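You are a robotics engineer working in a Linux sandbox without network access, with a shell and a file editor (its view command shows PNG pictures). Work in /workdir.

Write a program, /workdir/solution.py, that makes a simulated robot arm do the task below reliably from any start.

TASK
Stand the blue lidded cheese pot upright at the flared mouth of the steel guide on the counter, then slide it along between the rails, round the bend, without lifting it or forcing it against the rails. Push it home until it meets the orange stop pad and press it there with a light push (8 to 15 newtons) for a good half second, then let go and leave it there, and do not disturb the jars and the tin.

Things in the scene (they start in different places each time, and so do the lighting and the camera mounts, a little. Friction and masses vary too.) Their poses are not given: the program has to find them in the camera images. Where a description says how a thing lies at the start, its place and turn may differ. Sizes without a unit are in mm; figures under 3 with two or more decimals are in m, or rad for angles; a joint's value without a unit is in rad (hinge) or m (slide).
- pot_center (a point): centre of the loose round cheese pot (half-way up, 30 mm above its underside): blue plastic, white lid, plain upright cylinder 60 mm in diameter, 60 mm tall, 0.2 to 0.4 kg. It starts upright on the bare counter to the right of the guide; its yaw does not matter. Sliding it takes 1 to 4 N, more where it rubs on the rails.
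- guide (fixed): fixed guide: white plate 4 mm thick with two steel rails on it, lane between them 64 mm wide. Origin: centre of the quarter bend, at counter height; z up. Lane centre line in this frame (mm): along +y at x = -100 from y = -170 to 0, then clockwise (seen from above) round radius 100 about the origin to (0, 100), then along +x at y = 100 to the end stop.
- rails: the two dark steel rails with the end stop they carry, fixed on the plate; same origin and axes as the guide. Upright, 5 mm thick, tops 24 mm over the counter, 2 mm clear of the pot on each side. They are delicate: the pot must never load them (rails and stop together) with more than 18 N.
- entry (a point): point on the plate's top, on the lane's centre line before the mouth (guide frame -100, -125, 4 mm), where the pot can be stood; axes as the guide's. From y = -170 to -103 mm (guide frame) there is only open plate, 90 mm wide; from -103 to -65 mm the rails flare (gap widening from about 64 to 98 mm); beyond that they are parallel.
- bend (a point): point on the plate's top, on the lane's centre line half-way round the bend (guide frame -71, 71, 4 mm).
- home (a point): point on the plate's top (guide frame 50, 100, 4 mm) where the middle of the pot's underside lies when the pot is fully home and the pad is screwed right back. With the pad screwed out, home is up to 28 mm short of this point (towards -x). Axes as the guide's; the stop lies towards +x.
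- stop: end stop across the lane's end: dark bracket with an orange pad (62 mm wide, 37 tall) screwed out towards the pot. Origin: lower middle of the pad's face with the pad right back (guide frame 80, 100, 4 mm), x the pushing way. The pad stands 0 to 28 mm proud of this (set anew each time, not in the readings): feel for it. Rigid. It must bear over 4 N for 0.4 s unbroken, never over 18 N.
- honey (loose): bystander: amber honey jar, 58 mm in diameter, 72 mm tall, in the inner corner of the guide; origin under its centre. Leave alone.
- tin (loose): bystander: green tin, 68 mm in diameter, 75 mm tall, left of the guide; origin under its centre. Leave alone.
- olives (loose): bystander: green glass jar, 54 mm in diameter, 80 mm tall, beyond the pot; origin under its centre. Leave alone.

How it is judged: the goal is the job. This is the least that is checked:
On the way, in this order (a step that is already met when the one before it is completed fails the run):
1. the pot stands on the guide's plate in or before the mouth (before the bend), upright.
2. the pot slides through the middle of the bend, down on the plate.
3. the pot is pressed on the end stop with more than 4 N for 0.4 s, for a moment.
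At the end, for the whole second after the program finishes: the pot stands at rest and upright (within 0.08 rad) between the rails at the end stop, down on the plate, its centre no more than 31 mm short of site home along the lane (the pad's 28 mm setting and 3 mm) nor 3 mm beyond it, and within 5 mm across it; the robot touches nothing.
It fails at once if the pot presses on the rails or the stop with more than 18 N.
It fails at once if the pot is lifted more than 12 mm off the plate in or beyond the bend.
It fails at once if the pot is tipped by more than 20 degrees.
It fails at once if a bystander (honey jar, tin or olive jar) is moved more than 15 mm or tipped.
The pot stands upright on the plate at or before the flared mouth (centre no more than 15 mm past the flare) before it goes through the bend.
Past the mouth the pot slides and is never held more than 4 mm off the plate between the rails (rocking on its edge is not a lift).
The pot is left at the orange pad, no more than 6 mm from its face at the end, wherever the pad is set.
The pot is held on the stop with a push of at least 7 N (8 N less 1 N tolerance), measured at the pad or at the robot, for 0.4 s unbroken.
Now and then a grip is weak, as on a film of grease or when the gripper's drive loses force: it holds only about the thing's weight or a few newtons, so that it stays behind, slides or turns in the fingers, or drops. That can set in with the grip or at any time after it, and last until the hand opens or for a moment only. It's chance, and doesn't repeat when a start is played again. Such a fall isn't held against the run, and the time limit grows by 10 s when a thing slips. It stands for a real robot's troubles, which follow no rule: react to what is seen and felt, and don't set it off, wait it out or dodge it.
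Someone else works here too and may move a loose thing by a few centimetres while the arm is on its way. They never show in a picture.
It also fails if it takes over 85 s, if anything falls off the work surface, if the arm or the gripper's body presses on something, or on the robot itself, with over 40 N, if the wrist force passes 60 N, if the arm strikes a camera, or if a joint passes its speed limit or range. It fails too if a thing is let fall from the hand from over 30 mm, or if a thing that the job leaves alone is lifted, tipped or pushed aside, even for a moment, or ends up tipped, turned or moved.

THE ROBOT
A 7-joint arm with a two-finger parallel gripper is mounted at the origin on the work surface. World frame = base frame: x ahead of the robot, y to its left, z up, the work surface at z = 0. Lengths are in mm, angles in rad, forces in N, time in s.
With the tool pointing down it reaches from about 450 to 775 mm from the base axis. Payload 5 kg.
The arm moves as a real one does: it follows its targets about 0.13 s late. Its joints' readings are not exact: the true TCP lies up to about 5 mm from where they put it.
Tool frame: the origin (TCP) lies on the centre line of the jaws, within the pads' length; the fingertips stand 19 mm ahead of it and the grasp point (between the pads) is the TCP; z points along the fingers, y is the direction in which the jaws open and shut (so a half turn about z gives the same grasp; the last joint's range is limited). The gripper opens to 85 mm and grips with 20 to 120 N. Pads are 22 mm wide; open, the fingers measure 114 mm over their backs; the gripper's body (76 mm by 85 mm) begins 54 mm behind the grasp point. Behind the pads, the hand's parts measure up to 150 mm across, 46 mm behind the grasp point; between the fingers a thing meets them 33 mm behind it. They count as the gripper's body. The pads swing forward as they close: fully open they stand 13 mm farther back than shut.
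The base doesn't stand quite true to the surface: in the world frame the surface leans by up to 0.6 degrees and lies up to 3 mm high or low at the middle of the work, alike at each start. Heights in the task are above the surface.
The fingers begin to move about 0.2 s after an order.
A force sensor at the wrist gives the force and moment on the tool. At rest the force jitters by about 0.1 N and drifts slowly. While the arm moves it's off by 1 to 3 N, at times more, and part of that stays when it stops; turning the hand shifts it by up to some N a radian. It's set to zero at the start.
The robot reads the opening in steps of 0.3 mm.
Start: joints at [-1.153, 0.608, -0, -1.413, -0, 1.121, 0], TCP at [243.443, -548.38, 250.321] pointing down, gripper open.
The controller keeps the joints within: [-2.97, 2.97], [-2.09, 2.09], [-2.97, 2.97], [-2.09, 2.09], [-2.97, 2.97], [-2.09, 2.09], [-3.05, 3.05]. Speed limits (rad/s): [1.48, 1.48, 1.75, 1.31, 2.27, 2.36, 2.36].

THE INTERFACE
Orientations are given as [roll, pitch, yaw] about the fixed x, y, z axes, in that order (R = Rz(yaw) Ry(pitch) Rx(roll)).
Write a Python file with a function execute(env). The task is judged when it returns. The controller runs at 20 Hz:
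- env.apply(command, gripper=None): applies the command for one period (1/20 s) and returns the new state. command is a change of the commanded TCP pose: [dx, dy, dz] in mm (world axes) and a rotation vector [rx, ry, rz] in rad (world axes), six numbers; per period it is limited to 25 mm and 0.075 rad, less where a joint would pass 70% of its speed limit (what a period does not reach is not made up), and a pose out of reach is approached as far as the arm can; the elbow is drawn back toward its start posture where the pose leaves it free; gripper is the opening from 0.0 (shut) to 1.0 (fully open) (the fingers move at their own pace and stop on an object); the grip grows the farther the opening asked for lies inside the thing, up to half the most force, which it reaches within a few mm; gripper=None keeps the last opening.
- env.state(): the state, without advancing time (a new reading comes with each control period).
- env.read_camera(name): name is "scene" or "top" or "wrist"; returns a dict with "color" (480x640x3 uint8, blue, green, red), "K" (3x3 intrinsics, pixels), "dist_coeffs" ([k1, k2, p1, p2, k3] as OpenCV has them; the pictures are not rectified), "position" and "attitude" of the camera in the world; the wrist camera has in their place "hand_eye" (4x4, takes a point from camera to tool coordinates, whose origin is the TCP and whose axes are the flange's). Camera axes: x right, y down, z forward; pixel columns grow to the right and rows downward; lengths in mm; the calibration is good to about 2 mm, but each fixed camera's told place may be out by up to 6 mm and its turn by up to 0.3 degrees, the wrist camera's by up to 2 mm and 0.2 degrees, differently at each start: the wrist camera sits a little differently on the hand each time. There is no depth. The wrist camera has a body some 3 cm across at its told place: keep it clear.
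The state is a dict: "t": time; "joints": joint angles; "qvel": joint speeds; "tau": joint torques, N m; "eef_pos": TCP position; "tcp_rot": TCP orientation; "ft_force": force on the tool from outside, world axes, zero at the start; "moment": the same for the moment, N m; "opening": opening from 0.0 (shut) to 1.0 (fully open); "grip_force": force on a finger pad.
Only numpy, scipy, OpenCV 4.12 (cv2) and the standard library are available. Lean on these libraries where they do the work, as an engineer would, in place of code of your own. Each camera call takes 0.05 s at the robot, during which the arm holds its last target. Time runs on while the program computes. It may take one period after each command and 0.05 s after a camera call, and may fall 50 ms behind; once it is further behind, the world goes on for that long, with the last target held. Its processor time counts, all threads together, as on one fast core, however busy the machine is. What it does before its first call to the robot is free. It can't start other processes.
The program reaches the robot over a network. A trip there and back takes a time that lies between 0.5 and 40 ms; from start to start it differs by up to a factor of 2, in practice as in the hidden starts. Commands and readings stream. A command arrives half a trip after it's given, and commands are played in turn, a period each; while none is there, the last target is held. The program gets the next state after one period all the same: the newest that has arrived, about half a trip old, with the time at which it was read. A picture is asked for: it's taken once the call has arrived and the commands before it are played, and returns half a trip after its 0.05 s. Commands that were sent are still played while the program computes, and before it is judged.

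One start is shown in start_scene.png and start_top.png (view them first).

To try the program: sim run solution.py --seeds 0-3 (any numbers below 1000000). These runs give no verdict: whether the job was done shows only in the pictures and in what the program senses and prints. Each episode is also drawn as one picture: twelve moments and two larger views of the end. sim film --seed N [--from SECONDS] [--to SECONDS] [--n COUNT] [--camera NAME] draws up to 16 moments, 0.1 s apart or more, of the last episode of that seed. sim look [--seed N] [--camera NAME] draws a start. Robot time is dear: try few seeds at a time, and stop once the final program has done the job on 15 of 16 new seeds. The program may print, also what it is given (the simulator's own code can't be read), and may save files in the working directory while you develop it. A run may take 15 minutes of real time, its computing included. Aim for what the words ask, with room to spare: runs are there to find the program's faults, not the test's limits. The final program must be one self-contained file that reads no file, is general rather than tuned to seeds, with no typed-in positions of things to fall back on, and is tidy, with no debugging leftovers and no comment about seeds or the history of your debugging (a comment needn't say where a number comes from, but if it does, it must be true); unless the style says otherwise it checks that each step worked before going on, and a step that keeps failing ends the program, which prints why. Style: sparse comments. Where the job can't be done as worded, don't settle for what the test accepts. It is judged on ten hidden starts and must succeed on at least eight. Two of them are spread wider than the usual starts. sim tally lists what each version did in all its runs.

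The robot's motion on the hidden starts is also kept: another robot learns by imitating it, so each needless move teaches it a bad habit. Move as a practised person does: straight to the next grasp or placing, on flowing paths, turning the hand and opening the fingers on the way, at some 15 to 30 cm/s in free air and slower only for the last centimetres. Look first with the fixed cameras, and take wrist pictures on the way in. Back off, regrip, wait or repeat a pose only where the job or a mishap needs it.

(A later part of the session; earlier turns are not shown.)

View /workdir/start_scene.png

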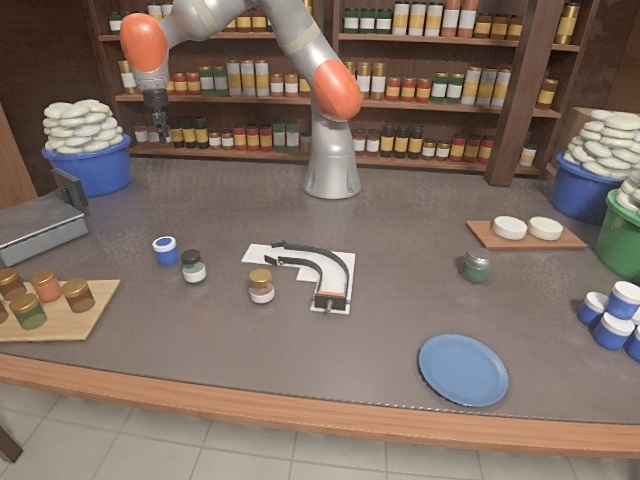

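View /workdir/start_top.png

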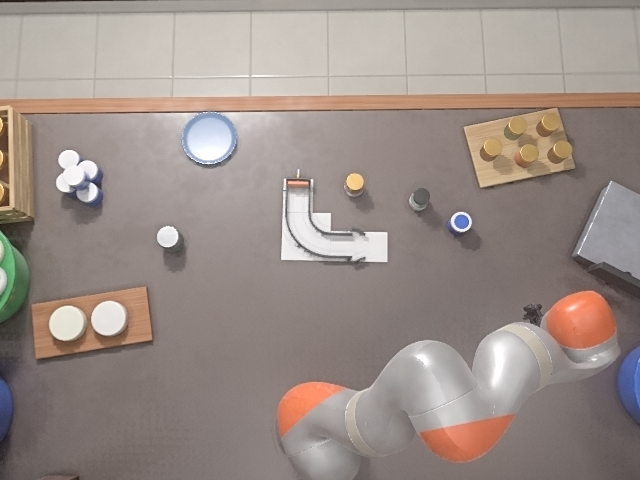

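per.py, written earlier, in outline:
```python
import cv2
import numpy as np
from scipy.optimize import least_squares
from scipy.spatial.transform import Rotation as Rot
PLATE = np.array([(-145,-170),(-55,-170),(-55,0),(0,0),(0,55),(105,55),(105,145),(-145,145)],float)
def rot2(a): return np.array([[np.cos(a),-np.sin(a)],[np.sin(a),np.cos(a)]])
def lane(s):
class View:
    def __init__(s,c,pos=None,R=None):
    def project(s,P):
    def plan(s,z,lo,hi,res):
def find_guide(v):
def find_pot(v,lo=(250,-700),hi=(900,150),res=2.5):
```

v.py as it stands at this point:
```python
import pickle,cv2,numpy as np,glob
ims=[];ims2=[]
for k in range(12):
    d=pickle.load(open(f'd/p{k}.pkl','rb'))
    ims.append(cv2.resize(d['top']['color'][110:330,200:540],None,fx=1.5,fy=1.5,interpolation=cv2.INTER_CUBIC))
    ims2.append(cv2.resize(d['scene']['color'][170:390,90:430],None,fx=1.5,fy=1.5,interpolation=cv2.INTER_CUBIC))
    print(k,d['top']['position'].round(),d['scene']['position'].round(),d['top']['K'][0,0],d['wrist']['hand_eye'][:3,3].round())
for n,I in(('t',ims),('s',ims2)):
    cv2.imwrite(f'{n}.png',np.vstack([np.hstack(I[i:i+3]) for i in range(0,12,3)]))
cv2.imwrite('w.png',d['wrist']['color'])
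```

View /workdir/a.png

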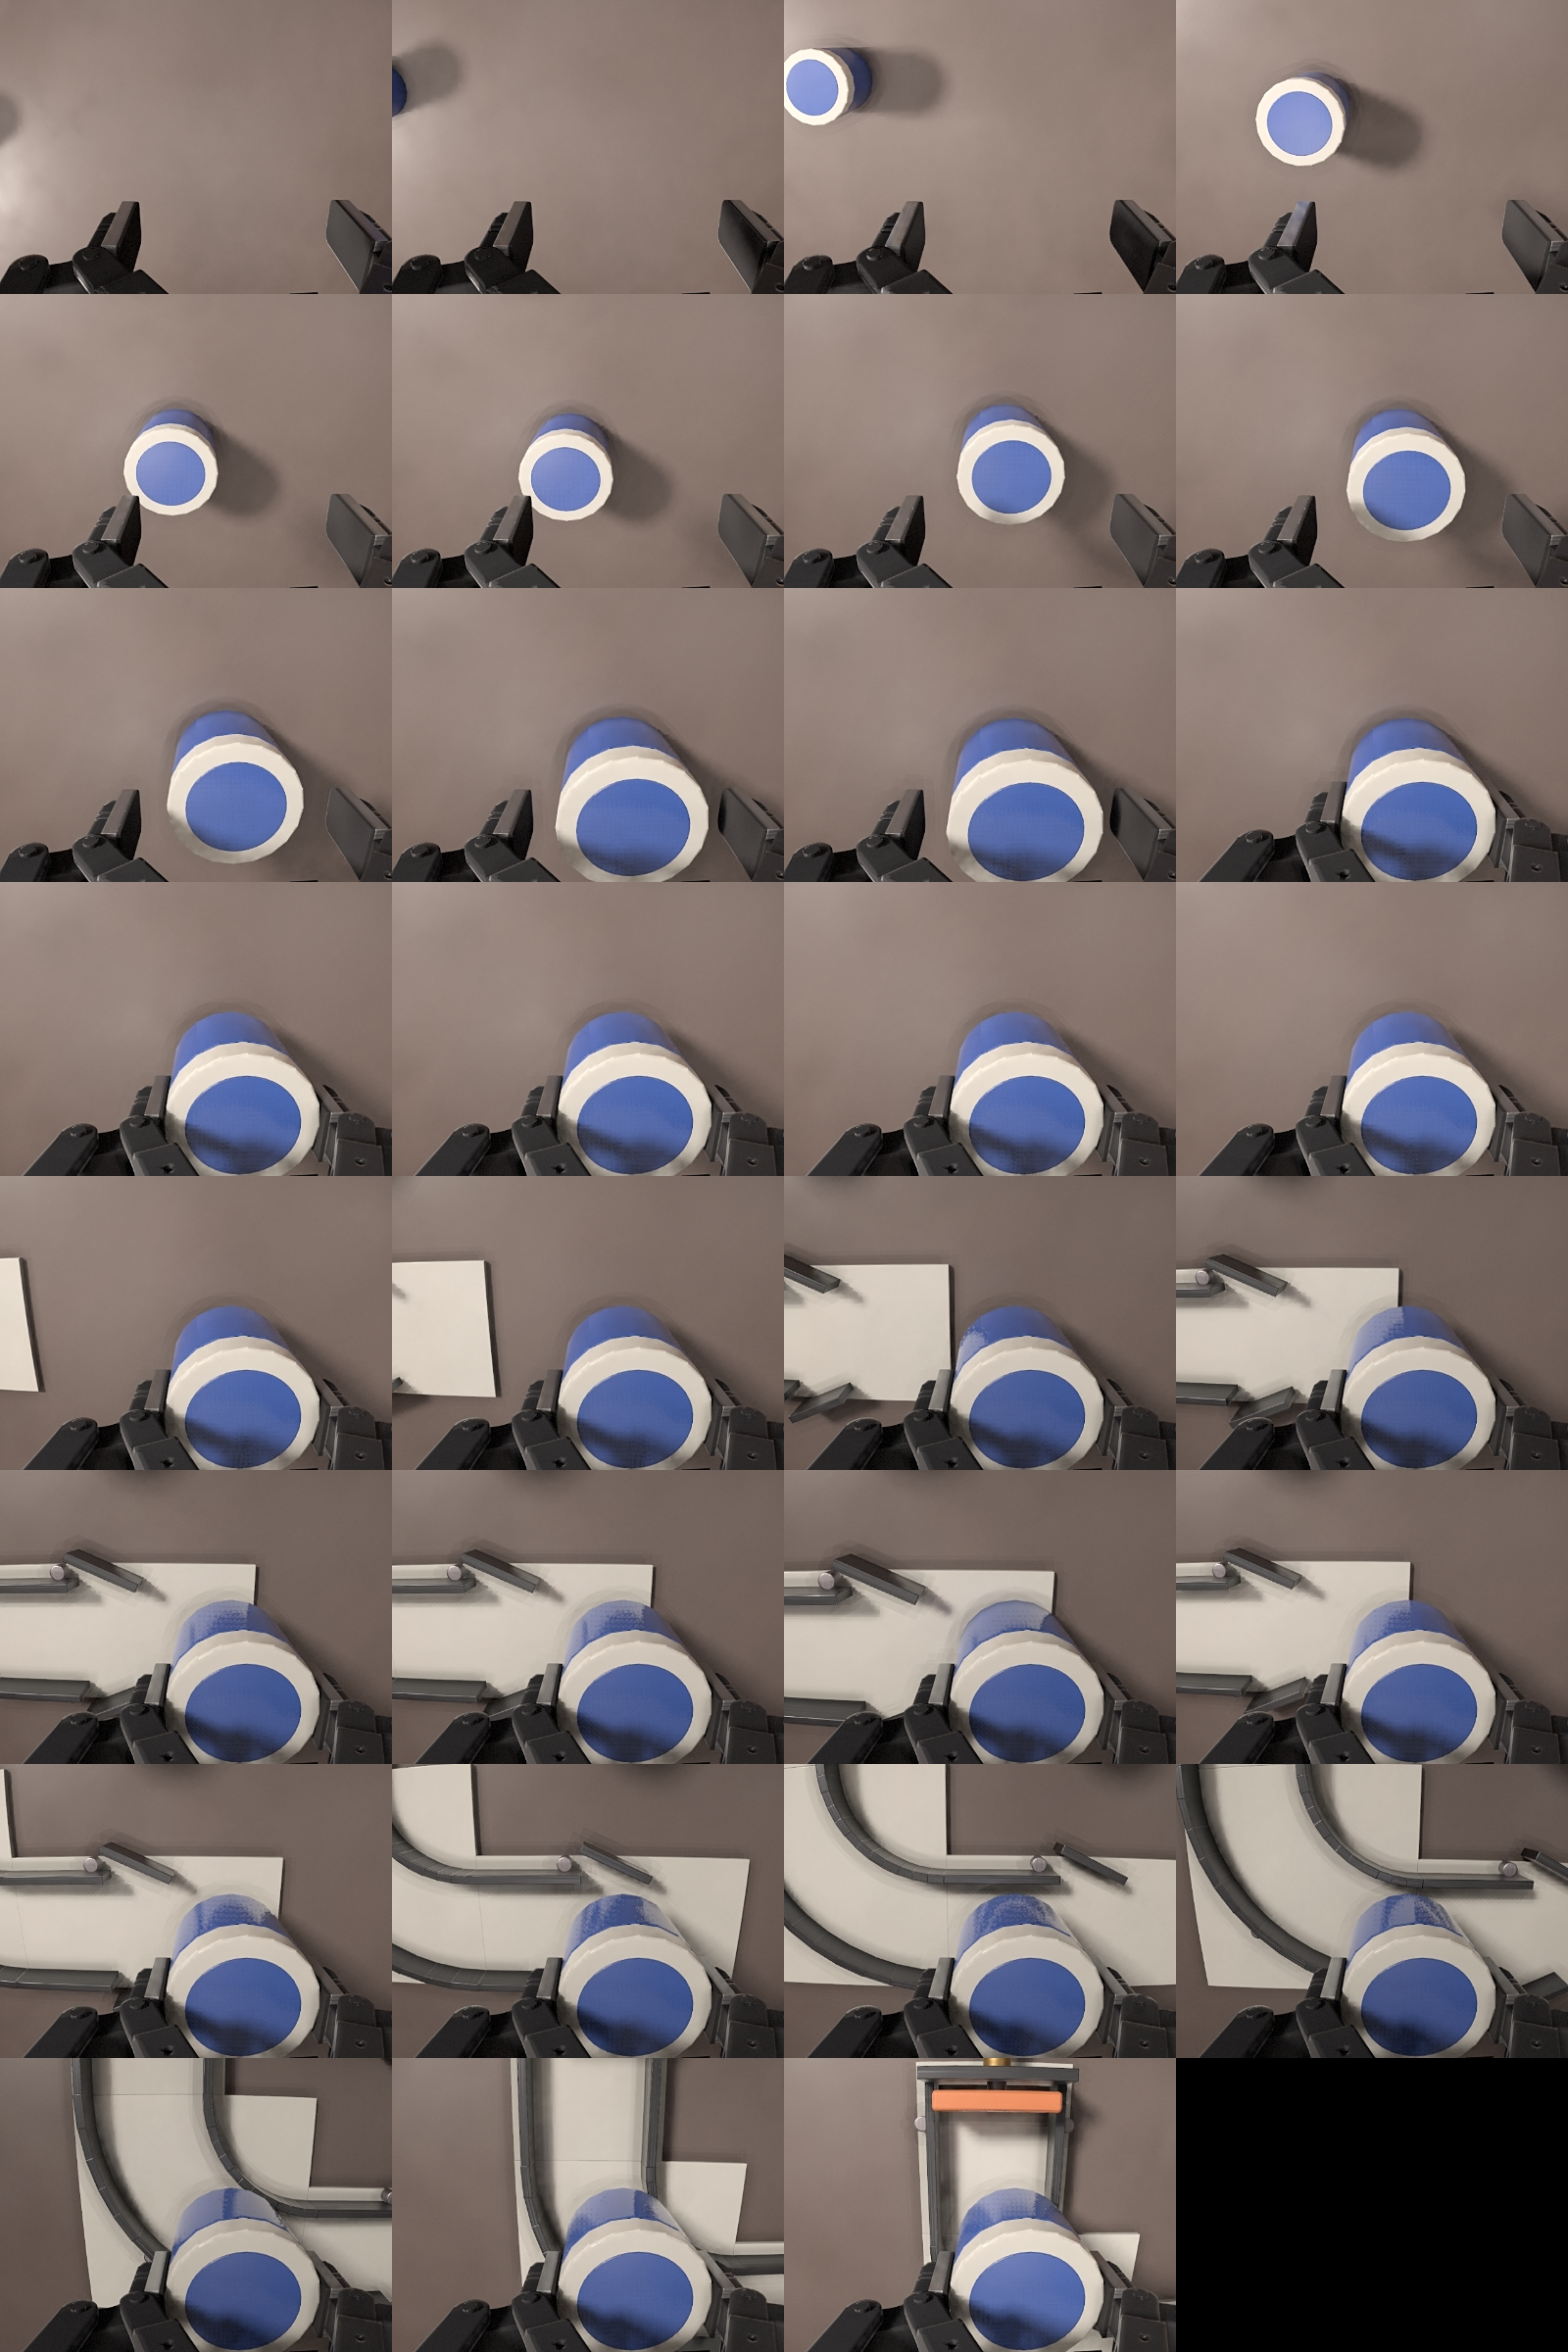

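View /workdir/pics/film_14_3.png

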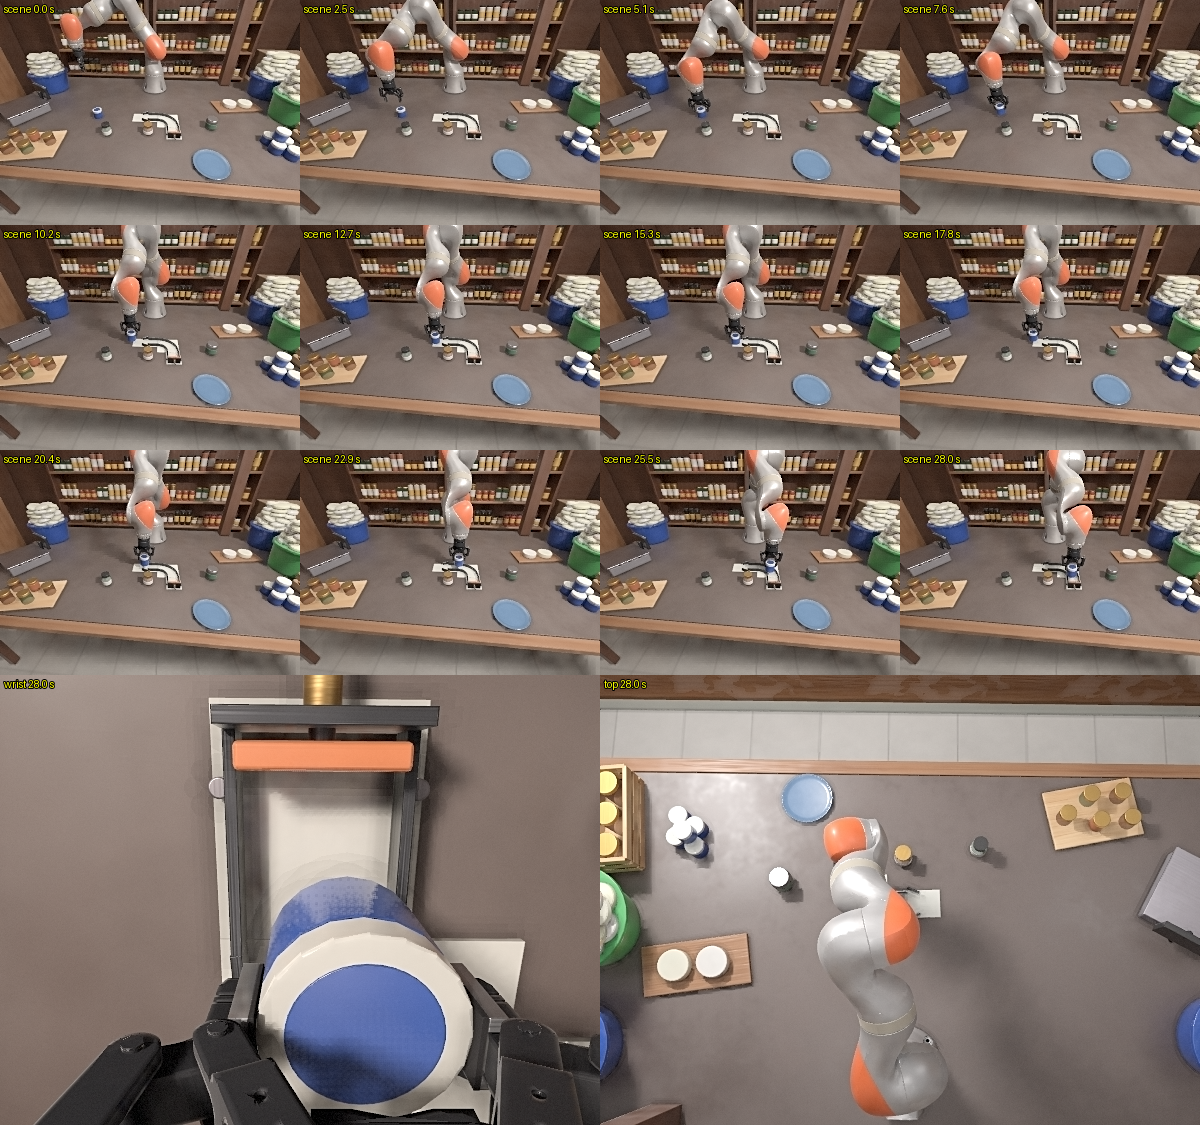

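```bash
cd /workdir; cat > a2.py <<'E'
import pickle
from per import *
L,I,g,pot=pickle.load(open('d/e1.pkl','rb'))
cv2.imwrite('a.png',np.vstack([np.hstack([cv2.resize(I[k][0]['color'],None,fx=1.5,fy=1.5,interpolation=cv2.INTER_CUBIC) for k in r]) for r in((22,26),(28,30))]))
E
python3 a2.py
```

View /workdir/a.png

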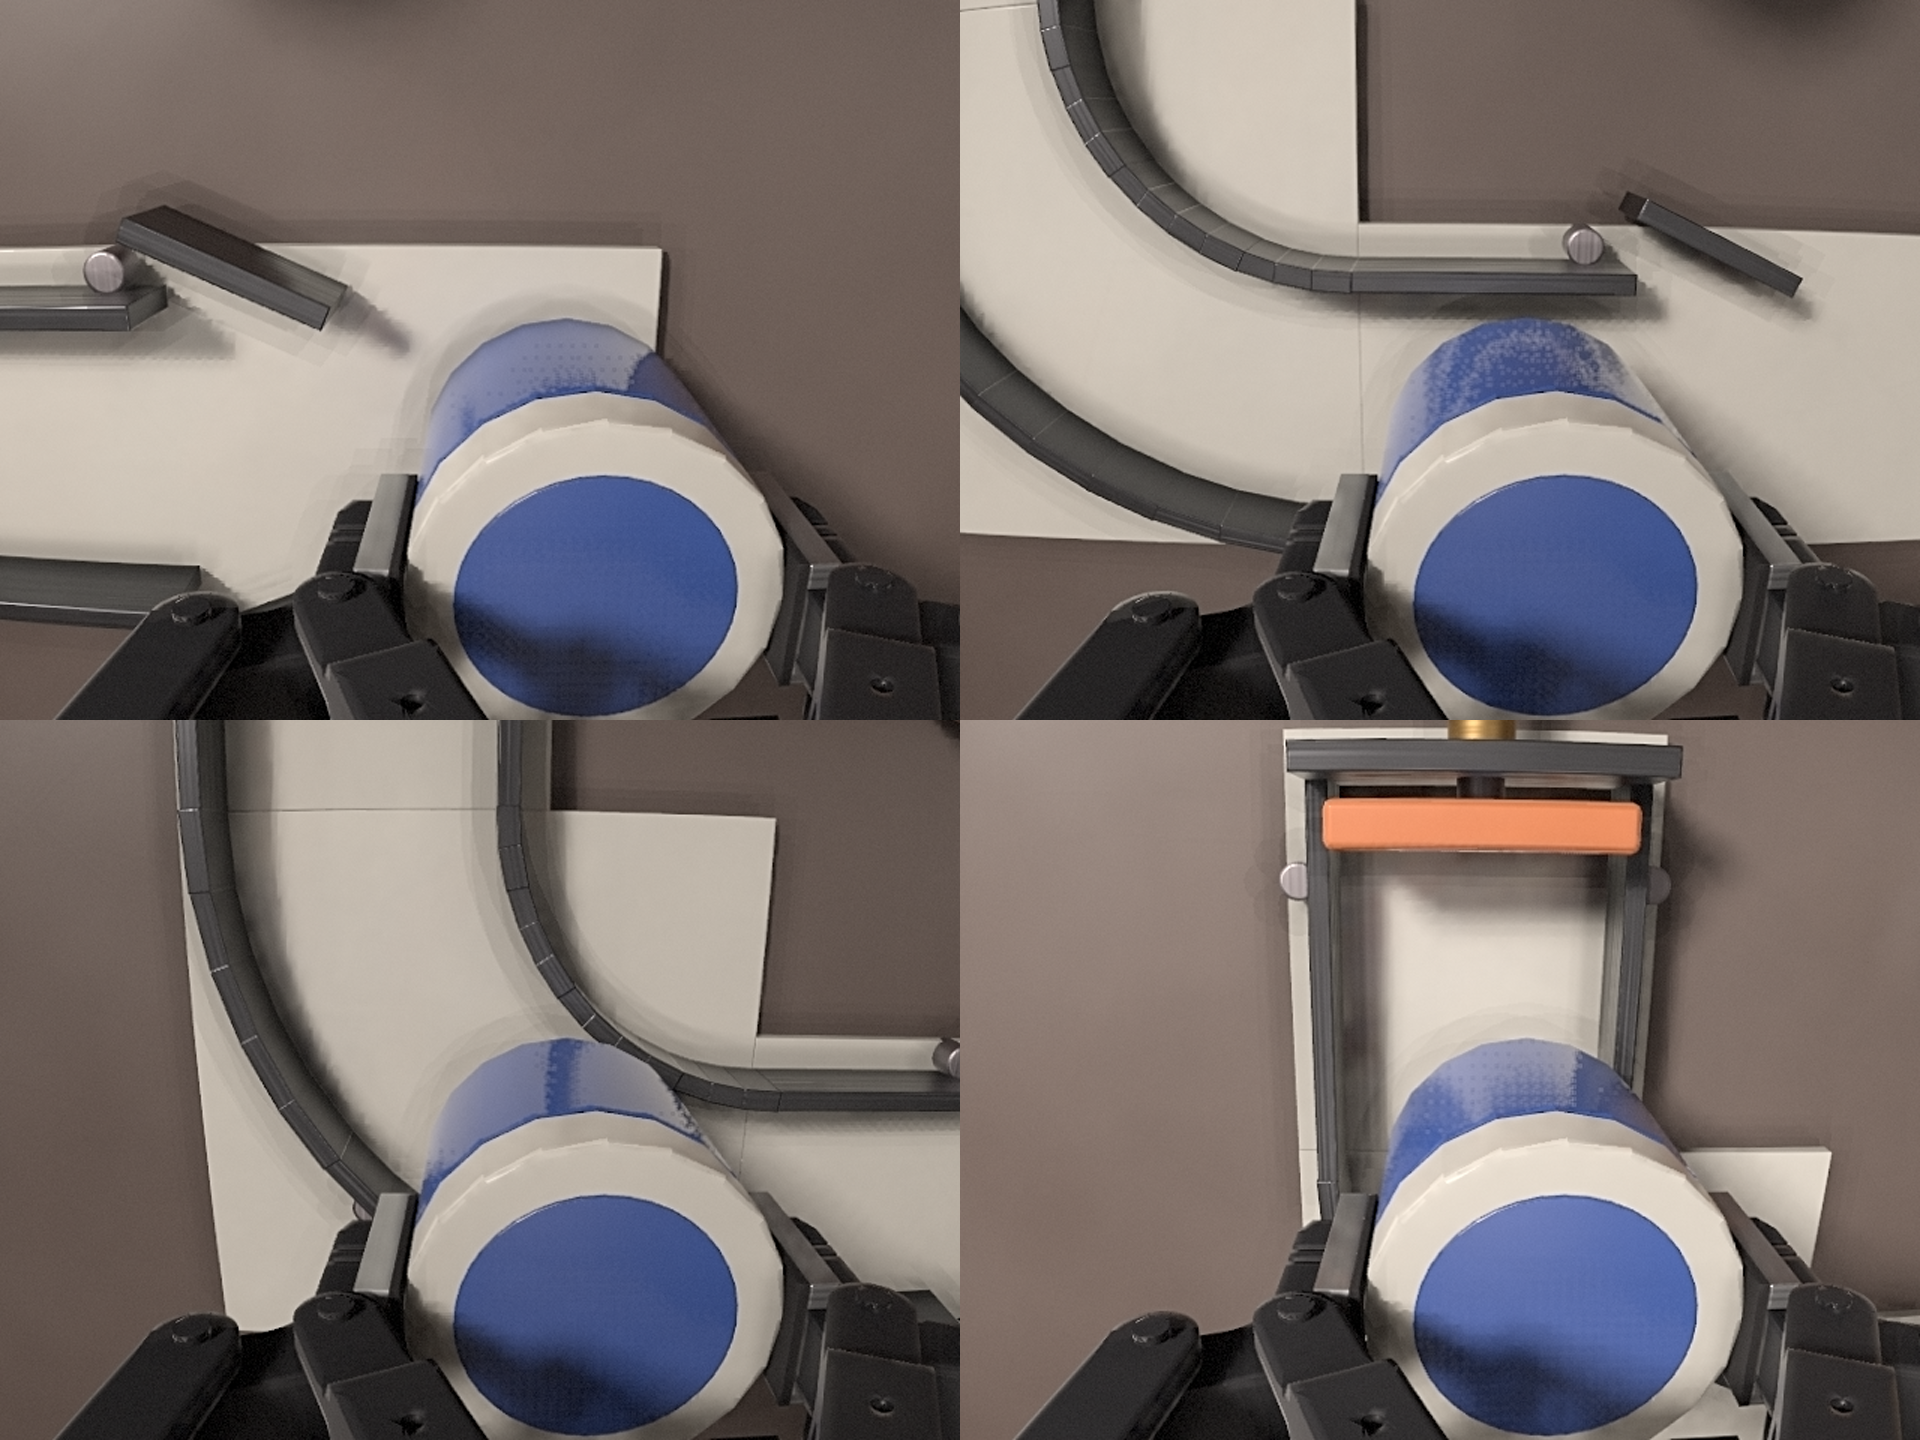

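```bash
cd /workdir; cat > part1.py <<'E'
"""Stand the cheese pot at the guide's mouth, slide it round the bend and press it on the stop.

The fixed cameras give the layout. The wrist camera sees the held pot and the rails in one
picture, so the errors of the arm and of the camera mount drop out of their relative position.
Units: mm, rad, N, s.
"""
from collections import deque, namedtuple

import cv2
import numpy as np
from scipy.interpolate import CubicHermiteSpline
from scipy.optimize import least_squares
from scipy.spatial.transform import Rotation

cv2.setNumThreads(1)

DT = 0.05
UP = np.array([0.0, 0.0, 1.0])

POT_HEIGHT, POT_RADIUS, DISC_RADIUS, FOOT_RADIUS = 60.0, 30.0, 21.6, 29.7
PLATE_TOP, RAIL_TOP, PAD_TOP = 4.0, 24.0, 41.0
PLATE = np.array([(-145, -170), (-55, -170), (-55, 0), (0, 0), (0, 55), (105, 55), (105, 145),
                  (-145, 145)], float)
BEND_RADIUS = 100.0
BEND_END = BEND_RADIUS * np.pi / 2
ENTRY = -127.0
PAD_RANGE = (52.0, 80.0)

# The part of the wrist picture that the hand and a held pot cover.
HAND_OUTLINE = np.array([(0, 480), (60, 410), (110, 385), (185, 375), (215, 325), (270, 290),
                         (285, 240), (330, 200), (420, 200), (480, 255), (530, 305), (640, 370),
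                         (640, 480)], np.float32)

Pot = namedtuple("Pot", "lid foot")


class Failure(Exception):
    """A step cannot be completed."""


class Slip(Exception):
    """The pot no longer sits firmly in the fingers."""


# ---------------------------------------------------------------- geometry

def turn(yaw):
    return Rotation.from_euler("z", yaw).as_matrix()


def lift(xy, z=0.0):
    xy = np.asarray(xy, float)
    return np.concatenate([xy, np.zeros(xy.shape[:-1] + (1,)) + np.asarray(z)[..., None]], -1)


def lane(s):
    """Centre, tangent and left normal in the guide frame, s mm past the start of the bend."""
    s = np.asarray(s, float)
    a = np.clip(s, 0, BEND_END) / BEND_RADIUS
    tangent = lift(np.stack([np.sin(a), np.cos(a)], -1))
    left = lift(np.stack([-np.cos(a), np.sin(a)], -1))
    return BEND_RADIUS * left + tangent * (s - BEND_RADIUS * a)[..., None], tangent, left


class Guide:
    """The guide's pose (x, y, z, yaw) in the world."""

    def __init__(self, pose):
        self.pose = np.array(pose, float)
        self.origin, self.yaw, self.axes = self.pose[:3], self.pose[3], turn(self.pose[3])

    def world(self, local):
        return local @ self.axes.T + self.origin

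    def local(self, world):
        return (world - self.origin) @ self.axes

    def centre(self, s):
        return self.world(lane(s)[0] + PLATE_TOP * UP)

    def station(self, point):
        """Lane coordinate nearest to a world point, and the distance from the centre line."""
        s = np.arange(-170, BEND_END + 60, 0.25)
        gap = np.linalg.norm((self.centre(s) - point)[:, :2], axis=1)
        return s[gap.argmin()], gap.min()


# ---------------------------------------------------------------- vision

def brightness(bgr):
    return np.log(bgr.mean(-1) + 40)


def blueness(bgr):
    return (bgr[..., 0] - bgr[..., 2]) / (bgr[..., 0] + bgr[..., 2] + 20)


def warmth(bgr):
    return -blueness(bgr)


class View:
    """A picture with its camera's pose in the world."""

    def __init__(self, shot, position, axes):
        self.image, self.K, self.dist = shot["color"], shot["K"], shot["dist_coeffs"]
        self.position, self.axes = np.asarray(position, float), axes
        self.on_wrist = "hand_eye" in shot

    def project(self, points):
        # cv2.projectPoints is too slow for whole pictures and folds back outside the field of view.
        q = (points - self.position) @ self.axes
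        x, y = q[..., 0] / q[..., 2], q[..., 1] / q[..., 2]
        k1, k2, p1, p2, k3 = self.dist
        r2 = np.minimum(x * x + y * y, 1.5)
        gain = 1 + r2 * (k1 + r2 * (k2 + r2 * k3))
        u = x * gain + 2 * p1 * x * y + p2 * (r2 + 2 * x * x)
        v = y * gain + 2 * p2 * x * y + p1 * (r2 + 2 * y * y)
        return np.stack([u * self.K[0, 0] + self.K[0, 2], v * self.K[1, 1] + self.K[1, 2]], -1)

    def colours(self, points):
        pixels = self.project(points).astype(np.float32)
        return cv2.remap(self.image, pixels, None, cv2.INTER_LINEAR,
                         borderMode=cv2.BORDER_REPLICATE).astype(np.float32)

    def sees(self, points, behind_hand=False):
        pixels = self.project(points)
        seen = ((pixels > 5) & (pixels < np.array(self.image.shape[1::-1]) - 6)).all(-1)
        if self.on_wrist and not behind_hand:
            seen &= np.array([cv2.pointPolygonTest(HAND_OUTLINE, tuple(p), False) < 0 for p in pixels])
        return seen

    def plan(self, centre, half, z, step):
        """The picture redrawn on a level plane: grid points and their colours."""
        x, y = (c + np.arange(-h, h + step / 2, step) for c, h in zip(centre[:2], half))
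        grid = lift(np.stack(np.meshgrid(x, y), -1), z)
        return grid, self.colours(grid)

    def at_height(self, points, z):
        """Slide points along their lines of sight to height z."""
        rays = points - self.position
        return self.position + rays * ((z - self.position[2]) / rays[:, 2])[:, None]

    def edges(self, points, normals, channel, reach, contrast):
        """Near each point, where the channel falls most steeply along the normal; and which hold."""
        pixel = np.linalg.norm(points.mean(0) - self.position) / self.K[0, 0]
        t = np.arange(-reach - 2 * pixel, reach + 2 * pixel, pixel / 2)
        profile = channel(self.colours(points[:, None] + t[:, None] * normals[:, None]))
        profile = cv2.GaussianBlur(profile, (5, 1), 1.0)
        fall = profile[:, :-4] - profile[:, 4:]
        best = fall[:, 1:-1].argmax(1) + 1
        a, b, c = (fall[np.arange(len(fall)), best + k] for k in (-1, 0, 1))
        shift = t[best + 2] + pixel / 4 * np.clip((c - a) / np.maximum(2 * b - a - c, 1e-6), -1, 1)
        return points + shift[:, None] * normals, (b > contrast) & (b >= a) & (b >= c)


def ring_mean(values, step, inner, outer):
    n = int(outer / step) + 1
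    radius = step * np.hypot(*np.mgrid[-n:n + 1, -n:n + 1])
    kernel = ((radius >= inner) & (radius < outer)).astype(np.float32)
    return cv2.filter2D(values, -1, kernel / kernel.sum())


def peak(grid, score):
    row, column = np.unravel_index(score.argmax(), score.shape)
    return grid[row, column], score[row, column]


def find_guide(view):
    step, size = 5.0, 440
    grid, colours = view.plan((580, 50), (380, 480), 2 * PLATE_TOP, step)
    drawing = np.zeros((size, size), np.float32)
    cv2.fillPoly(drawing, [np.int32(PLATE + size / 2)], 1.0)
    centre, _, left = lane(np.linspace(-100, BEND_END + 100, 40))
    rails = [np.int32((centre + side * left)[:, :2] + size / 2) for side in (-34.5, 34.5)]
    cv2.polylines(drawing, rails, False, -0.3, 7)
    n = int(size / step)
    drawing = cv2.resize(drawing, (n, n), interpolation=cv2.INTER_AREA)
    white, middle, matches = colours.min(-1), (n - 1) / 2, []
    for degrees in range(-48, 49, 4):
        template = cv2.warpAffine(drawing, cv2.getRotationMatrix2D((middle, middle), -degrees, 1), (n, n))
        corner, score = peak(grid, cv2.matchTemplate(white, template, cv2.TM_CCOEFF_NORMED))
        matches.append((score, *(corner[:2] + middle * step), 0.0, np.radians(degrees)))
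    score, *pose = max(matches)
    return fit_guide(view, Guide(pose), (8, 5, 4), (20, 20, 0.01, 0.1)) if score > 0.5 else None


def guide_edges(view, guide):
    """Visible outline points of plate and rails in the guide frame, with normals from light to dark."""
    eye = guide.local(view.position)
    points, normals = [], []
    for a, b in zip(PLATE, np.roll(PLATE, -1, 0)):
        length = np.linalg.norm(b - a)
        along = (b - a) / length
        p = lift(a + np.arange(4, length - 3, 4)[:, None] * along, PLATE_TOP)
        points.append(p)
        normals.append(np.tile([along[1], -along[0], 0], (len(p), 1)))
    centre, _, left = lane(np.arange(-60, BEND_END + 45, 4))
    for offset, inward in ((32, 1), (37, -1), (-32, -1), (-37, 1)):
        p, n = centre + offset * left, inward * left
        facing = ((p - eye) * n).sum(1) > 0
        points.append(lift(p[:, :2], np.where(facing, PLATE_TOP, RAIL_TOP)))
        normals.append(n)
    points, normals = np.vstack(points), np.vstack(normals)
    seen = view.sees(guide.world(points))
    return points[seen], normals[seen]


def shift_guide(view, guide, reach):
    """Coarse search for the level shift that lays the guide's outline on the picture's edges."""
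    points, normals = guide_edges(view, guide)
    if len(points) < 25:
        return guide
    points, normals = guide.world(points[::2]), normals[::2] @ guide.axes.T
    steps = np.arange(-reach, reach + 1, 2.0)
    shifts = lift(np.stack(np.meshgrid(steps, steps), -1).reshape(-1, 2))
    light, dark = (brightness(view.colours(shifts[:, None] + points + k * normals)) for k in (-2, 2))
    score = np.clip(light - dark, -0.4, 0.4).sum(1)
    return Guide(guide.pose + np.append(shifts[score.argmax()], 0))


def fit_guide(view, guide, reaches, spread):
    """Fit the guide's outline to the picture; spread is how far the pose given may be out."""
    start = guide.pose
    noise = 0.7 * np.linalg.norm(view.position - guide.centre(0)) / view.K[0, 0]
    for reach in reaches:
        points, normals = guide_edges(view, guide)
        if len(points) < 25:
            return None
        found, good = view.edges(guide.world(points), normals @ guide.axes.T, brightness, reach, 0.12)
        found, points, normals = found[good], points[good], normals[good]
        if len(points) < 25:
            return None

        def misfit(pose):
            seen = Guide(pose).local(view.at_height(found, points[:, 2] + pose[2]))
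            return np.append(((seen - points) * normals).sum(1) / noise, (pose - start) / spread)

        fit = least_squares(misfit, guide.pose, loss="cauchy", x_scale=(1, 1, 1, 0.01), max_nfev=8)
        guide = Guide(fit.x)
    return guide if (np.abs(fit.fun) < 2).sum() > max(25, 0.5 * len(points)) else None


def find_lid(view, centre, half, z):
    """The middle of the pot's lid, a blue disc in a white ring."""
    step = 2.5
    grid, colours = view.plan(centre, half, z, step)
    blue, white = blueness(colours), np.log(colours.min(-1) + 20)
    disc = ring_mean(blue, step, 0, 19) - np.maximum(ring_mean(blue, step, 23, 29), 0)
    rim = ring_mean(white, step, 23, 29) - ring_mean(white, step, 0, 19)
    point, score = peak(grid, np.maximum(disc, 0) * np.maximum(rim, 0))
    return point if score > 0.02 else None


def fit_circle(view, centre, radius, angles, reaches, height_spread, contrast):
    """Fit a level circle to the outline of something blue; None if too little of it shows."""
    normals = lift(np.stack([np.cos(angles), np.sin(angles)], -1))
    height = centre[2]
    for reach in reaches:
        points = centre + radius * normals
        found, good = view.edges(points, normals, blueness, reach, contrast)
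        found = found[good & view.sees(points, behind_hand=True)]
        if len(found) < 0.45 * len(angles):
            return None

        def misfit(c):
            distance = np.linalg.norm(view.at_height(found, c[2]) - c, axis=1)
            return np.append((distance - radius) / 0.25, (c[2] - height) / height_spread)

        fit = least_squares(misfit, centre, loss="soft_l1", max_nfev=10)
        centre = fit.x
    return centre if (np.abs(fit.fun) < 2.5).sum() > 0.45 * len(angles) else None


def fit_pot(view, near, half):
    """Lid and foot centres of the pot in a wrist picture, sought within half of the lid point near."""
    lid = find_lid(view, near, (half + 30, half + 30), near[2])
    if lid is not None:
        lid = fit_circle(view, lid, DISC_RADIUS, np.arange(0, 2 * np.pi, 0.1), (5, 2), 20, 0.04)
    if lid is None:
        return None
    below = lid - POT_HEIGHT * UP
    toward = (view.position - lid)[:2]
    foot = None
    if np.linalg.norm(toward) > 55:
        angles = np.arctan2(toward[1], toward[0]) + np.linspace(-0.9, 0.9, 40)
        foot = fit_circle(view, below, FOOT_RADIUS, angles, (7, 2), 0.01, 0.02)
    return Pot(lid, below if foot is None else foot)


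def find_pad(view, guide):
    """The x of the pad's face in the guide frame."""
    across = np.linspace(-22, 22, 23)
    points = guide.world(lift(np.stack([np.full_like(across, np.mean(PAD_RANGE)), 100 + across], -1), PAD_TOP))
    back = np.tile(-guide.axes[:, 0], (len(points), 1))
    found, good = view.edges(points, back, warmth, 18, 0.06)
    found = found[good & view.sees(found)]
    if len(found) < 12:
        return None
    top, bottom = (np.median(guide.local(view.at_height(found, guide.origin[2] + z))[:, 0])
                   for z in (PAD_TOP, PLATE_TOP))
    return max(top, bottom)


def find_jars(view, guide):
    """Lid centres of the olive jar (dark) and the honey jar (gold)."""
    step, jars = 3.0, []
    for centre, half, z, channel in (((640, -330), (200, 260), 80, lambda c: -np.log(c[..., 2] + 10)),
                                     (guide.world(lift((50, -30))), (120, 120), 72, warmth)):
        grid, colours = view.plan(centre, half, z, step)
        values = channel(colours)
        score = ring_mean(values, step, 0, 20) - ring_mean(values, step, 28, 38)
        if z == 80:
            score[np.abs(ring_mean(blueness(colours), step, 0, 20)) > 0.1] = 0
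        point, score = peak(grid, score)
        print(round(score,2),end=' ')
        if score > 0.1:
            jars.append(point)
    return jars
E
cat > a3.py <<'E'
import pickle,time
from part1 import *
import part1
np.set_printoptions(precision=2,suppress=True,linewidth=200)
def fixed(c): return View(c,c['position'],Rotation.from_euler('xyz',c['attitude']).as_matrix())
def wv(im,a,b,back):
    u=np.clip((b['t']-back-a['t'])/(b['t']-a['t']),0,1)
    p=a['eef_pos']+(b['eef_pos']-a['eef_pos'])*u
    Ra,Rb=(Rotation.from_euler('xyz',s['tcp_rot']) for s in(a,b));R=(Rotation.from_rotvec((Rb*Ra.inv()).as_rotvec()*u)*Ra).as_matrix()
    return View(im,p+R@im['hand_eye'][:3,3],R@im['hand_eye'][:3,:3]),p
if __name__=='__main__':
  for k in range(12):
    d=pickle.load(open(f'd/p{k}.pkl','rb'));t=time.time()
    T,S=fixed(d['top']),fixed(d['scene'])
    g=find_guide(T);j=find_jars(T,g)
    print(k,g.pose,find_lid(T,(560,-330),(280,330),60),find_lid(S,(560,-330),(280,330),60),j[0],g.local(j[1]),round(time.time()-t,3))
    if k==3:g3=g
  L,I,g,pot=pickle.load(open('d/e1.pkl','rb'))
  for k,(im,a,b,n) in enumerate(I):
    for back in ((0.083,0.05,0.) if np.linalg.norm(a['eef_pos']-b['eef_pos'])>2 else (0,)):
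        v,p=wv(im,a,b,back);t=time.time()
        P=fit_pot(v,np.r_[pot,60] if k<11 else p+14*UP,40 if k<11 else 10);t1=time.time()
        o=0 if k<11 else p
        if k>=16:
            G=fit_guide(v,shift_guide(v,g3,20),(3,1.5),(10,10,3,.01))
        else:G=None
        print(k,back,P and (P.lid-o,P.foot-P.lid),G and G.pose*[1,1,1,57.3],round(t1-t,3),round(time.time()-t1,3),G and k>28 and find_pad(v,G))
E
python3 a3.py
```

```text
0.32 0.18 0 [545.28 -18.05   0.    -0.25] [ 512.5 -227.5   60. ] [ 505. -230.   60.] [ 680. -254.   80.] [ 85.67 -36.48  72.  ] 0.23
0.35 0.17 1 [596.91  -8.54   0.    -0.21] [ 432.5 -477.5   60. ] [ 425. -475.   60.] [ 677. -239.   80.] [ 72.51 -49.83  72.  ] 0.191
0.39 0.19 2 [565.56 -28.76   0.    -0.21] [ 487.5 -325.    60. ] [ 475. -335.   60.] [ 647. -248.   80.] [ 69.51 -34.95  72.  ] 0.183
0.33 0.18 3 [602.67  52.26   0.     0.04] [ 517.5 -372.5   60. ] [ 517.5 -365.    60. ] [ 686. -245.   80.] [ 51.96 -54.11  72.  ] 0.197
0.29 0.19 4 [491.34 206.63   0.     0.22] [ 547.5 -305.    60. ] [ 557.5 -315.    60. ] [ 653. -239.   80.] [ 48.02 -38.78  72.  ] 0.181
0.31 0.19 5 [525.09  25.23   0.    -0.11] [ 372.5 -362.5   60. ] [ 367.5 -370.    60. ] [ 653. -227.   80.] [ 87.8  -43.84  72.  ] 0.187
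0.24 0.16 6 [535.7   -4.42   0.    -0.06] [ 530.  -437.5   60. ] [ 522.5 -442.5   60. ] [ 644. -233.   80.] [ 52.37 -68.93  72.  ] 0.186
0.32 0.16 7 [588.14  76.66   0.    -0.13] [ 532.5 -302.5   60. ] [ 520. -300.   60.] [ 479. -296.   80.] [ 59.92 -58.94  72.  ] 0.188
0.24 0.18 8 [589.78  72.02   0.     0.14] [ 417.5 -392.5   60. ] [ 422.5 -387.5   60. ] [440. -77.  80.] [ 66.88 -59.75  72.  ] 0.189
0.35 0.18 9 [632.22   8.25   0.     0.14] [ 647.5 -270.    60. ] [ 635.  -272.5   60. ] [ 668. -383.   80.] [ 65.38 -50.28  72.  ] 0.196
0.31 0.17 10 [561.65  51.03   0.    -0.18] [ 422.5 -385.    60. ] [ 427.5 -385.    60. ] [ 638. -308.   80.] [ 85.13 -38.95  72.  ] 0.183
0.39 0.19 11 [523.21 -48.61   0.    -0.23] [ 480.  -492.5   60. ] [ 485.  -502.5   60. ] [ 608. -263.   80.] [ 71.56 -55.69  72.  ] 0.197
0 0.083 None None 0.005 0.0 None
0 0.05 None None 0.006 0.0 None
0 0.0 None None 0.005 0.0 None
1 0.083 None None 0.006 0.0 None
1 0.05 None None 0.006 0.0 None
1 0.0 None None 0.006 0.0 None
2 0.083 (array([ 505.73, -349.21,   69.11]), array([  1.08,   0.25, -60.  ])) None 0.028 0.0 None
2 0.05 (array([ 509.3 , -341.74,   66.24]), array([  1.06,   0.29, -60.  ])) None 0.027 0.0 None
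2 0.0 (array([ 514.53, -330.51,   61.82]), array([  1.04,   0.3 , -60.  ])) None 0.029 0.0 None
3 0.083 (array([ 505.71, -345.65,   68.64]), array([  0.62,  -0.19, -60.  ])) None 0.027 0.0 None
3 0.05 (array([ 509.46, -341.56,   66.41]), array([  0.61,  -0.2 , -60.  ])) None 0.03 0.0 None
3 0.0 (array([ 515.11, -335.42,   63.07]), array([  0.62,  -0.17, -60.  ])) None 0.027 0.0 None
4 0.083 (array([ 508.6 , -341.99,   66.68]), array([  0.58,   0.17, -60.  ])) None 0.03 0.0 None
4 0.05 (array([ 509.74, -341.16,   66.09]), array([  0.59,   0.14, -60.  ])) None 0.03 0.0 None
4 0.0 (array([ 511.49, -339.9 ,   65.22]), array([  0.58,   0.21, -60.  ])) None 0.03 0.0 None
5 0 (array([ 509.79, -341.09,   66.01]), array([  0.61,   0.08, -60.  ])) None 0.028 0.0 None
6 0.083 (array([ 509.77, -341.09,   67.01]), array([  0.77,   0.1 , -60.  ])) None 0.033 0.0 None
6 0.05 (array([ 509.75, -341.04,   65.53]), array([  0.77,   0.09, -60.  ])) None 0.03 0.0 None
6 0.0 (array([ 509.72, -340.97,   63.27]), array([  0.76,   0.12, -60.  ])) None 0.032 0.0 None
7 0.083 (array([ 509.85, -341.02,   68.59]), array([  0.67,   0.09, -60.  ])) None 0.041 0.0 None
7 0.05 (array([ 509.83, -341.01,   65.76]), array([  0.67,   0.09, -60.  ])) None 0.04 0.0 None
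7 0.0 (array([ 509.8 , -340.99,   61.45]), array([  0.66,   0.09, -60.  ])) None 0.039 0.0 None
8 0.083 (array([ 509.97, -341.02,   68.69]), array([  0.54,   0.01, -60.  ])) None 0.037 0.0 None
8 0.05 (array([ 509.95, -341.  ,   65.98]), array([  0.55,   0.01, -60.  ])) None 0.037 0.0 None
8 0.0 (array([ 509.92, -340.97,   61.86]), array([  0.54,  -0.01, -60.  ])) None 0.041 0.0 None
9 0.083 (array([ 510.  , -341.04,   67.14]), array([  0.52,   0.02, -60.  ])) None 0.04 0.0 None
9 0.05 (array([ 509.97, -341.03,   66.04]), array([  0.52,   0.01, -60.  ])) None 0.038 0.0 None
9 0.0 (array([ 509.94, -341.  ,   64.39]), array([  0.52,   0.01, -60.  ])) None 0.04 0.0 None
10 0 (array([ 509.99, -340.99,   65.93]), array([  0.5 ,   0.01, -60.  ])) None 0.04 0.0 None
11 0 (array([ 3.03,  0.11, 19.57]), array([  0.49,   0.04, -60.  ])) None 0.042 0.0 None
12 0 (array([ 3.04,  0.1 , 19.49]), array([  0.58,   0.09, -60.  ])) None 0.038 0.0 None
13 0.083 (array([ 3.04,  0.1 , 19.5 ]), array([  0.58,   0.11, -60.  ])) None 0.031 0.0 None
13 0.05 (array([ 3.03,  0.1 , 19.5 ]), array([  0.59,   0.11, -60.  ])) None 0.034 0.0 None
13 0.0 (array([ 3.03,  0.1 , 19.5 ]), array([  0.59,   0.11, -60.  ])) None 0.025 0.0 None
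14 0.083 (array([ 3.03,  0.1 , 19.5 ]), array([  0.6 ,   0.05, -60.  ])) None 0.034 0.0 None
14 0.05 (array([ 3.03,  0.1 , 19.5 ]), array([  0.59,   0.05, -60.  ])) None 0.03 0.0 None
14 0.0 (array([ 3.03,  0.1 , 19.51]), array([  0.58,   0.06, -60.  ])) None 0.03 0.0 None
15 0.083 (array([ 3.03,  0.1 , 19.51]), array([  0.59,   0.1 , -60.  ])) None 0.031 0.0 None
15 0.05 (array([ 3.03,  0.1 , 19.51]), array([  0.59,   0.1 , -60.  ])) None 0.038 0.0 None
15 0.0 (array([ 3.03,  0.1 , 19.51]), array([  0.59,   0.11, -60.  ])) None 0.03 0.0 None
16 0.083 (array([ 3.03,  0.1 , 19.5 ]), array([  0.58,   0.12, -60.  ])) [605.07  56.52   4.33   3.02] 0.03 0.034 False
16 0.05 (array([ 3.04,  0.1 , 19.51]), array([  0.58,   0.11, -60.  ])) [604.4   62.96   3.35   3.08] 0.031 0.033 False
16 0.0 (array([ 3.04,  0.1 , 19.51]), array([  0.58,   0.11, -60.  ])) [605.17  71.16   4.32   3.04] 0.032 0.033 False
17 0.083 (array([ 3.04,  0.09, 19.51]), array([  0.58,   0.09, -60.  ])) [604.47  56.96   1.34   2.68] 0.029 0.033 False
17 0.05 (array([ 3.04,  0.09, 19.51]), array([  0.57,   0.11, -60.  ])) [603.49  63.23   0.13   2.78] 0.03 0.033 False
17 0.0 (array([ 3.05,  0.1 , 19.54]), array([  0.56,   0.09, -60.  ])) [605.92  70.7    4.28   2.78] 0.03 0.034 False
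18 0.083 (array([ 3.03,  0.08, 19.5 ]), array([  0.57,   0.06, -60.  ])) [604.84  57.62   2.77   3.13] 0.032 0.034 False
18 0.05 (array([ 3.03,  0.08, 19.5 ]), array([  0.58,   0.07, -60.  ])) [605.21  62.46   2.97   3.04] 0.031 0.035 False
18 0.0 (array([ 3.03,  0.08, 19.5 ]), array([  0.56,   0.09, -60.  ])) [606.55  69.18   4.29   2.59] 0.03 0.036 False
19 0.083 (array([ 3.03,  0.07, 19.48]), array([  0.5 ,  -0.22, -60.  ])) [605.53  68.3    3.76   2.75] 0.028 0.04 False
19 0.05 (array([ 3.03,  0.07, 19.49]), array([  0.49,  -0.23, -60.  ])) [605.73  68.31   3.77   2.74] 0.029 0.042 False
19 0.0 (array([ 3.03,  0.07, 19.48]), array([  0.5 ,  -0.21, -60.  ])) [606.1   67.1    3.81   2.74] 0.029 0.048 False
20 0.083 (array([ 3.02,  0.06, 19.46]), array([  0.38,  -0.16, -60.  ])) [605.74  60.72   3.2    2.89] 0.03 0.047 False
20 0.05 (array([ 3.02,  0.06, 19.46]), array([  0.39,  -0.13, -60.  ])) [606.03  61.85   3.67   2.8 ] 0.03 0.05 False
20 0.0 (array([ 3.02,  0.06, 19.46]), array([  0.38,  -0.15, -60.  ])) [606.07  63.61   3.71   2.79] 0.03 0.051 False
21 0 (array([ 3.02,  0.05, 19.46]), array([  0.31,  -0.09, -60.  ])) [605.65  68.3    3.54   2.82] 0.03 0.049 False
22 0 (array([ 3.02,  0.05, 19.63]), array([  0.26,  -0.03, -60.  ])) [605.96  64.32   3.85   2.79] 0.03 0.043 False
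23 0 (array([ 3.02,  0.05, 19.48]), array([  0.46,  -0.24, -60.  ])) [605.62  68.3    3.73   2.81] 0.03 0.045 False
24 0 (array([ 3.02,  0.05, 19.47]), array([  0.25,  -0.08, -60.  ])) [606.    61.54   3.63   2.83] 0.031 0.056 False
25 0 (array([ 3.01,  0.04, 19.46]), array([  0.19,  -0.08, -60.  ])) [606.04  62.93   3.99   2.85] 0.031 0.063 False
26 0 (array([ 3.03,  0.04, 19.48]), array([  0.36,  -0.11, -60.  ])) [606.1   63.66   3.35   2.7 ] 0.03 0.066 False
27 0 (array([ 3.02,  0.04, 19.46]), array([  0.37,  -0.11, -60.  ])) [605.98  63.25   3.92   2.52] 0.03 0.067 False
28 0 (array([ 3.02,  0.03, 19.45]), array([  0.67,  -0.6 , -60.  ])) [606.06  63.12   5.     2.8 ] 0.031 0.06 False
29 0 (array([ 3.03,  0.04, 19.45]), array([  0.37,  -0.38, -60.  ])) [606.38  63.09   5.04   2.55] 0.029 0.053 None
30 0 (array([ 3.06,  0.05, 19.5 ]), array([  0.25,  -0.21, -60.  ])) [606.37  62.85   5.26   2.7 ] 0.029 0.045 77.14606462247451
```

```bash
cd /workdir; cat > a4.py <<'E'
from a3 import *
L,I,g,pot=pickle.load(open('d/e1.pkl','rb'))
G=Guide([606,63.2,3.8,np.radians(2.78)])
out=[]
for k,z in((21,24),(25,24),(24,24),(30,41)):
    v,p=wv(*I[k][:3],0.05)
    c=(-100,-95) if k<30 else (70,100)
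    x,y=np.meshgrid(np.arange(-70,70,.2)+c[0],np.arange(-60,60,.2)+c[1])
    im=v.colours(G.world(lift(np.stack([x,y],-1),z))).astype(np.uint8)
    for i in range(0,700,50): im[::4,i]=(0,255,0);cv2.putText(im,str(int(c[0]-70+i/5)),(i,12),0,.4,(0,255,255))
    for i in range(0,600,50): im[i,::4]=(0,255,0);cv2.putText(im,str(int(c[1]-60+i/5)),(0,i),0,.4,(0,255,255))
    out.append(im)
cv2.imwrite('a.png',np.vstack([np.hstack(out[:2]),np.hstack(out[2:])]))
E
python3 a4.py
```

View /workdir/a.png

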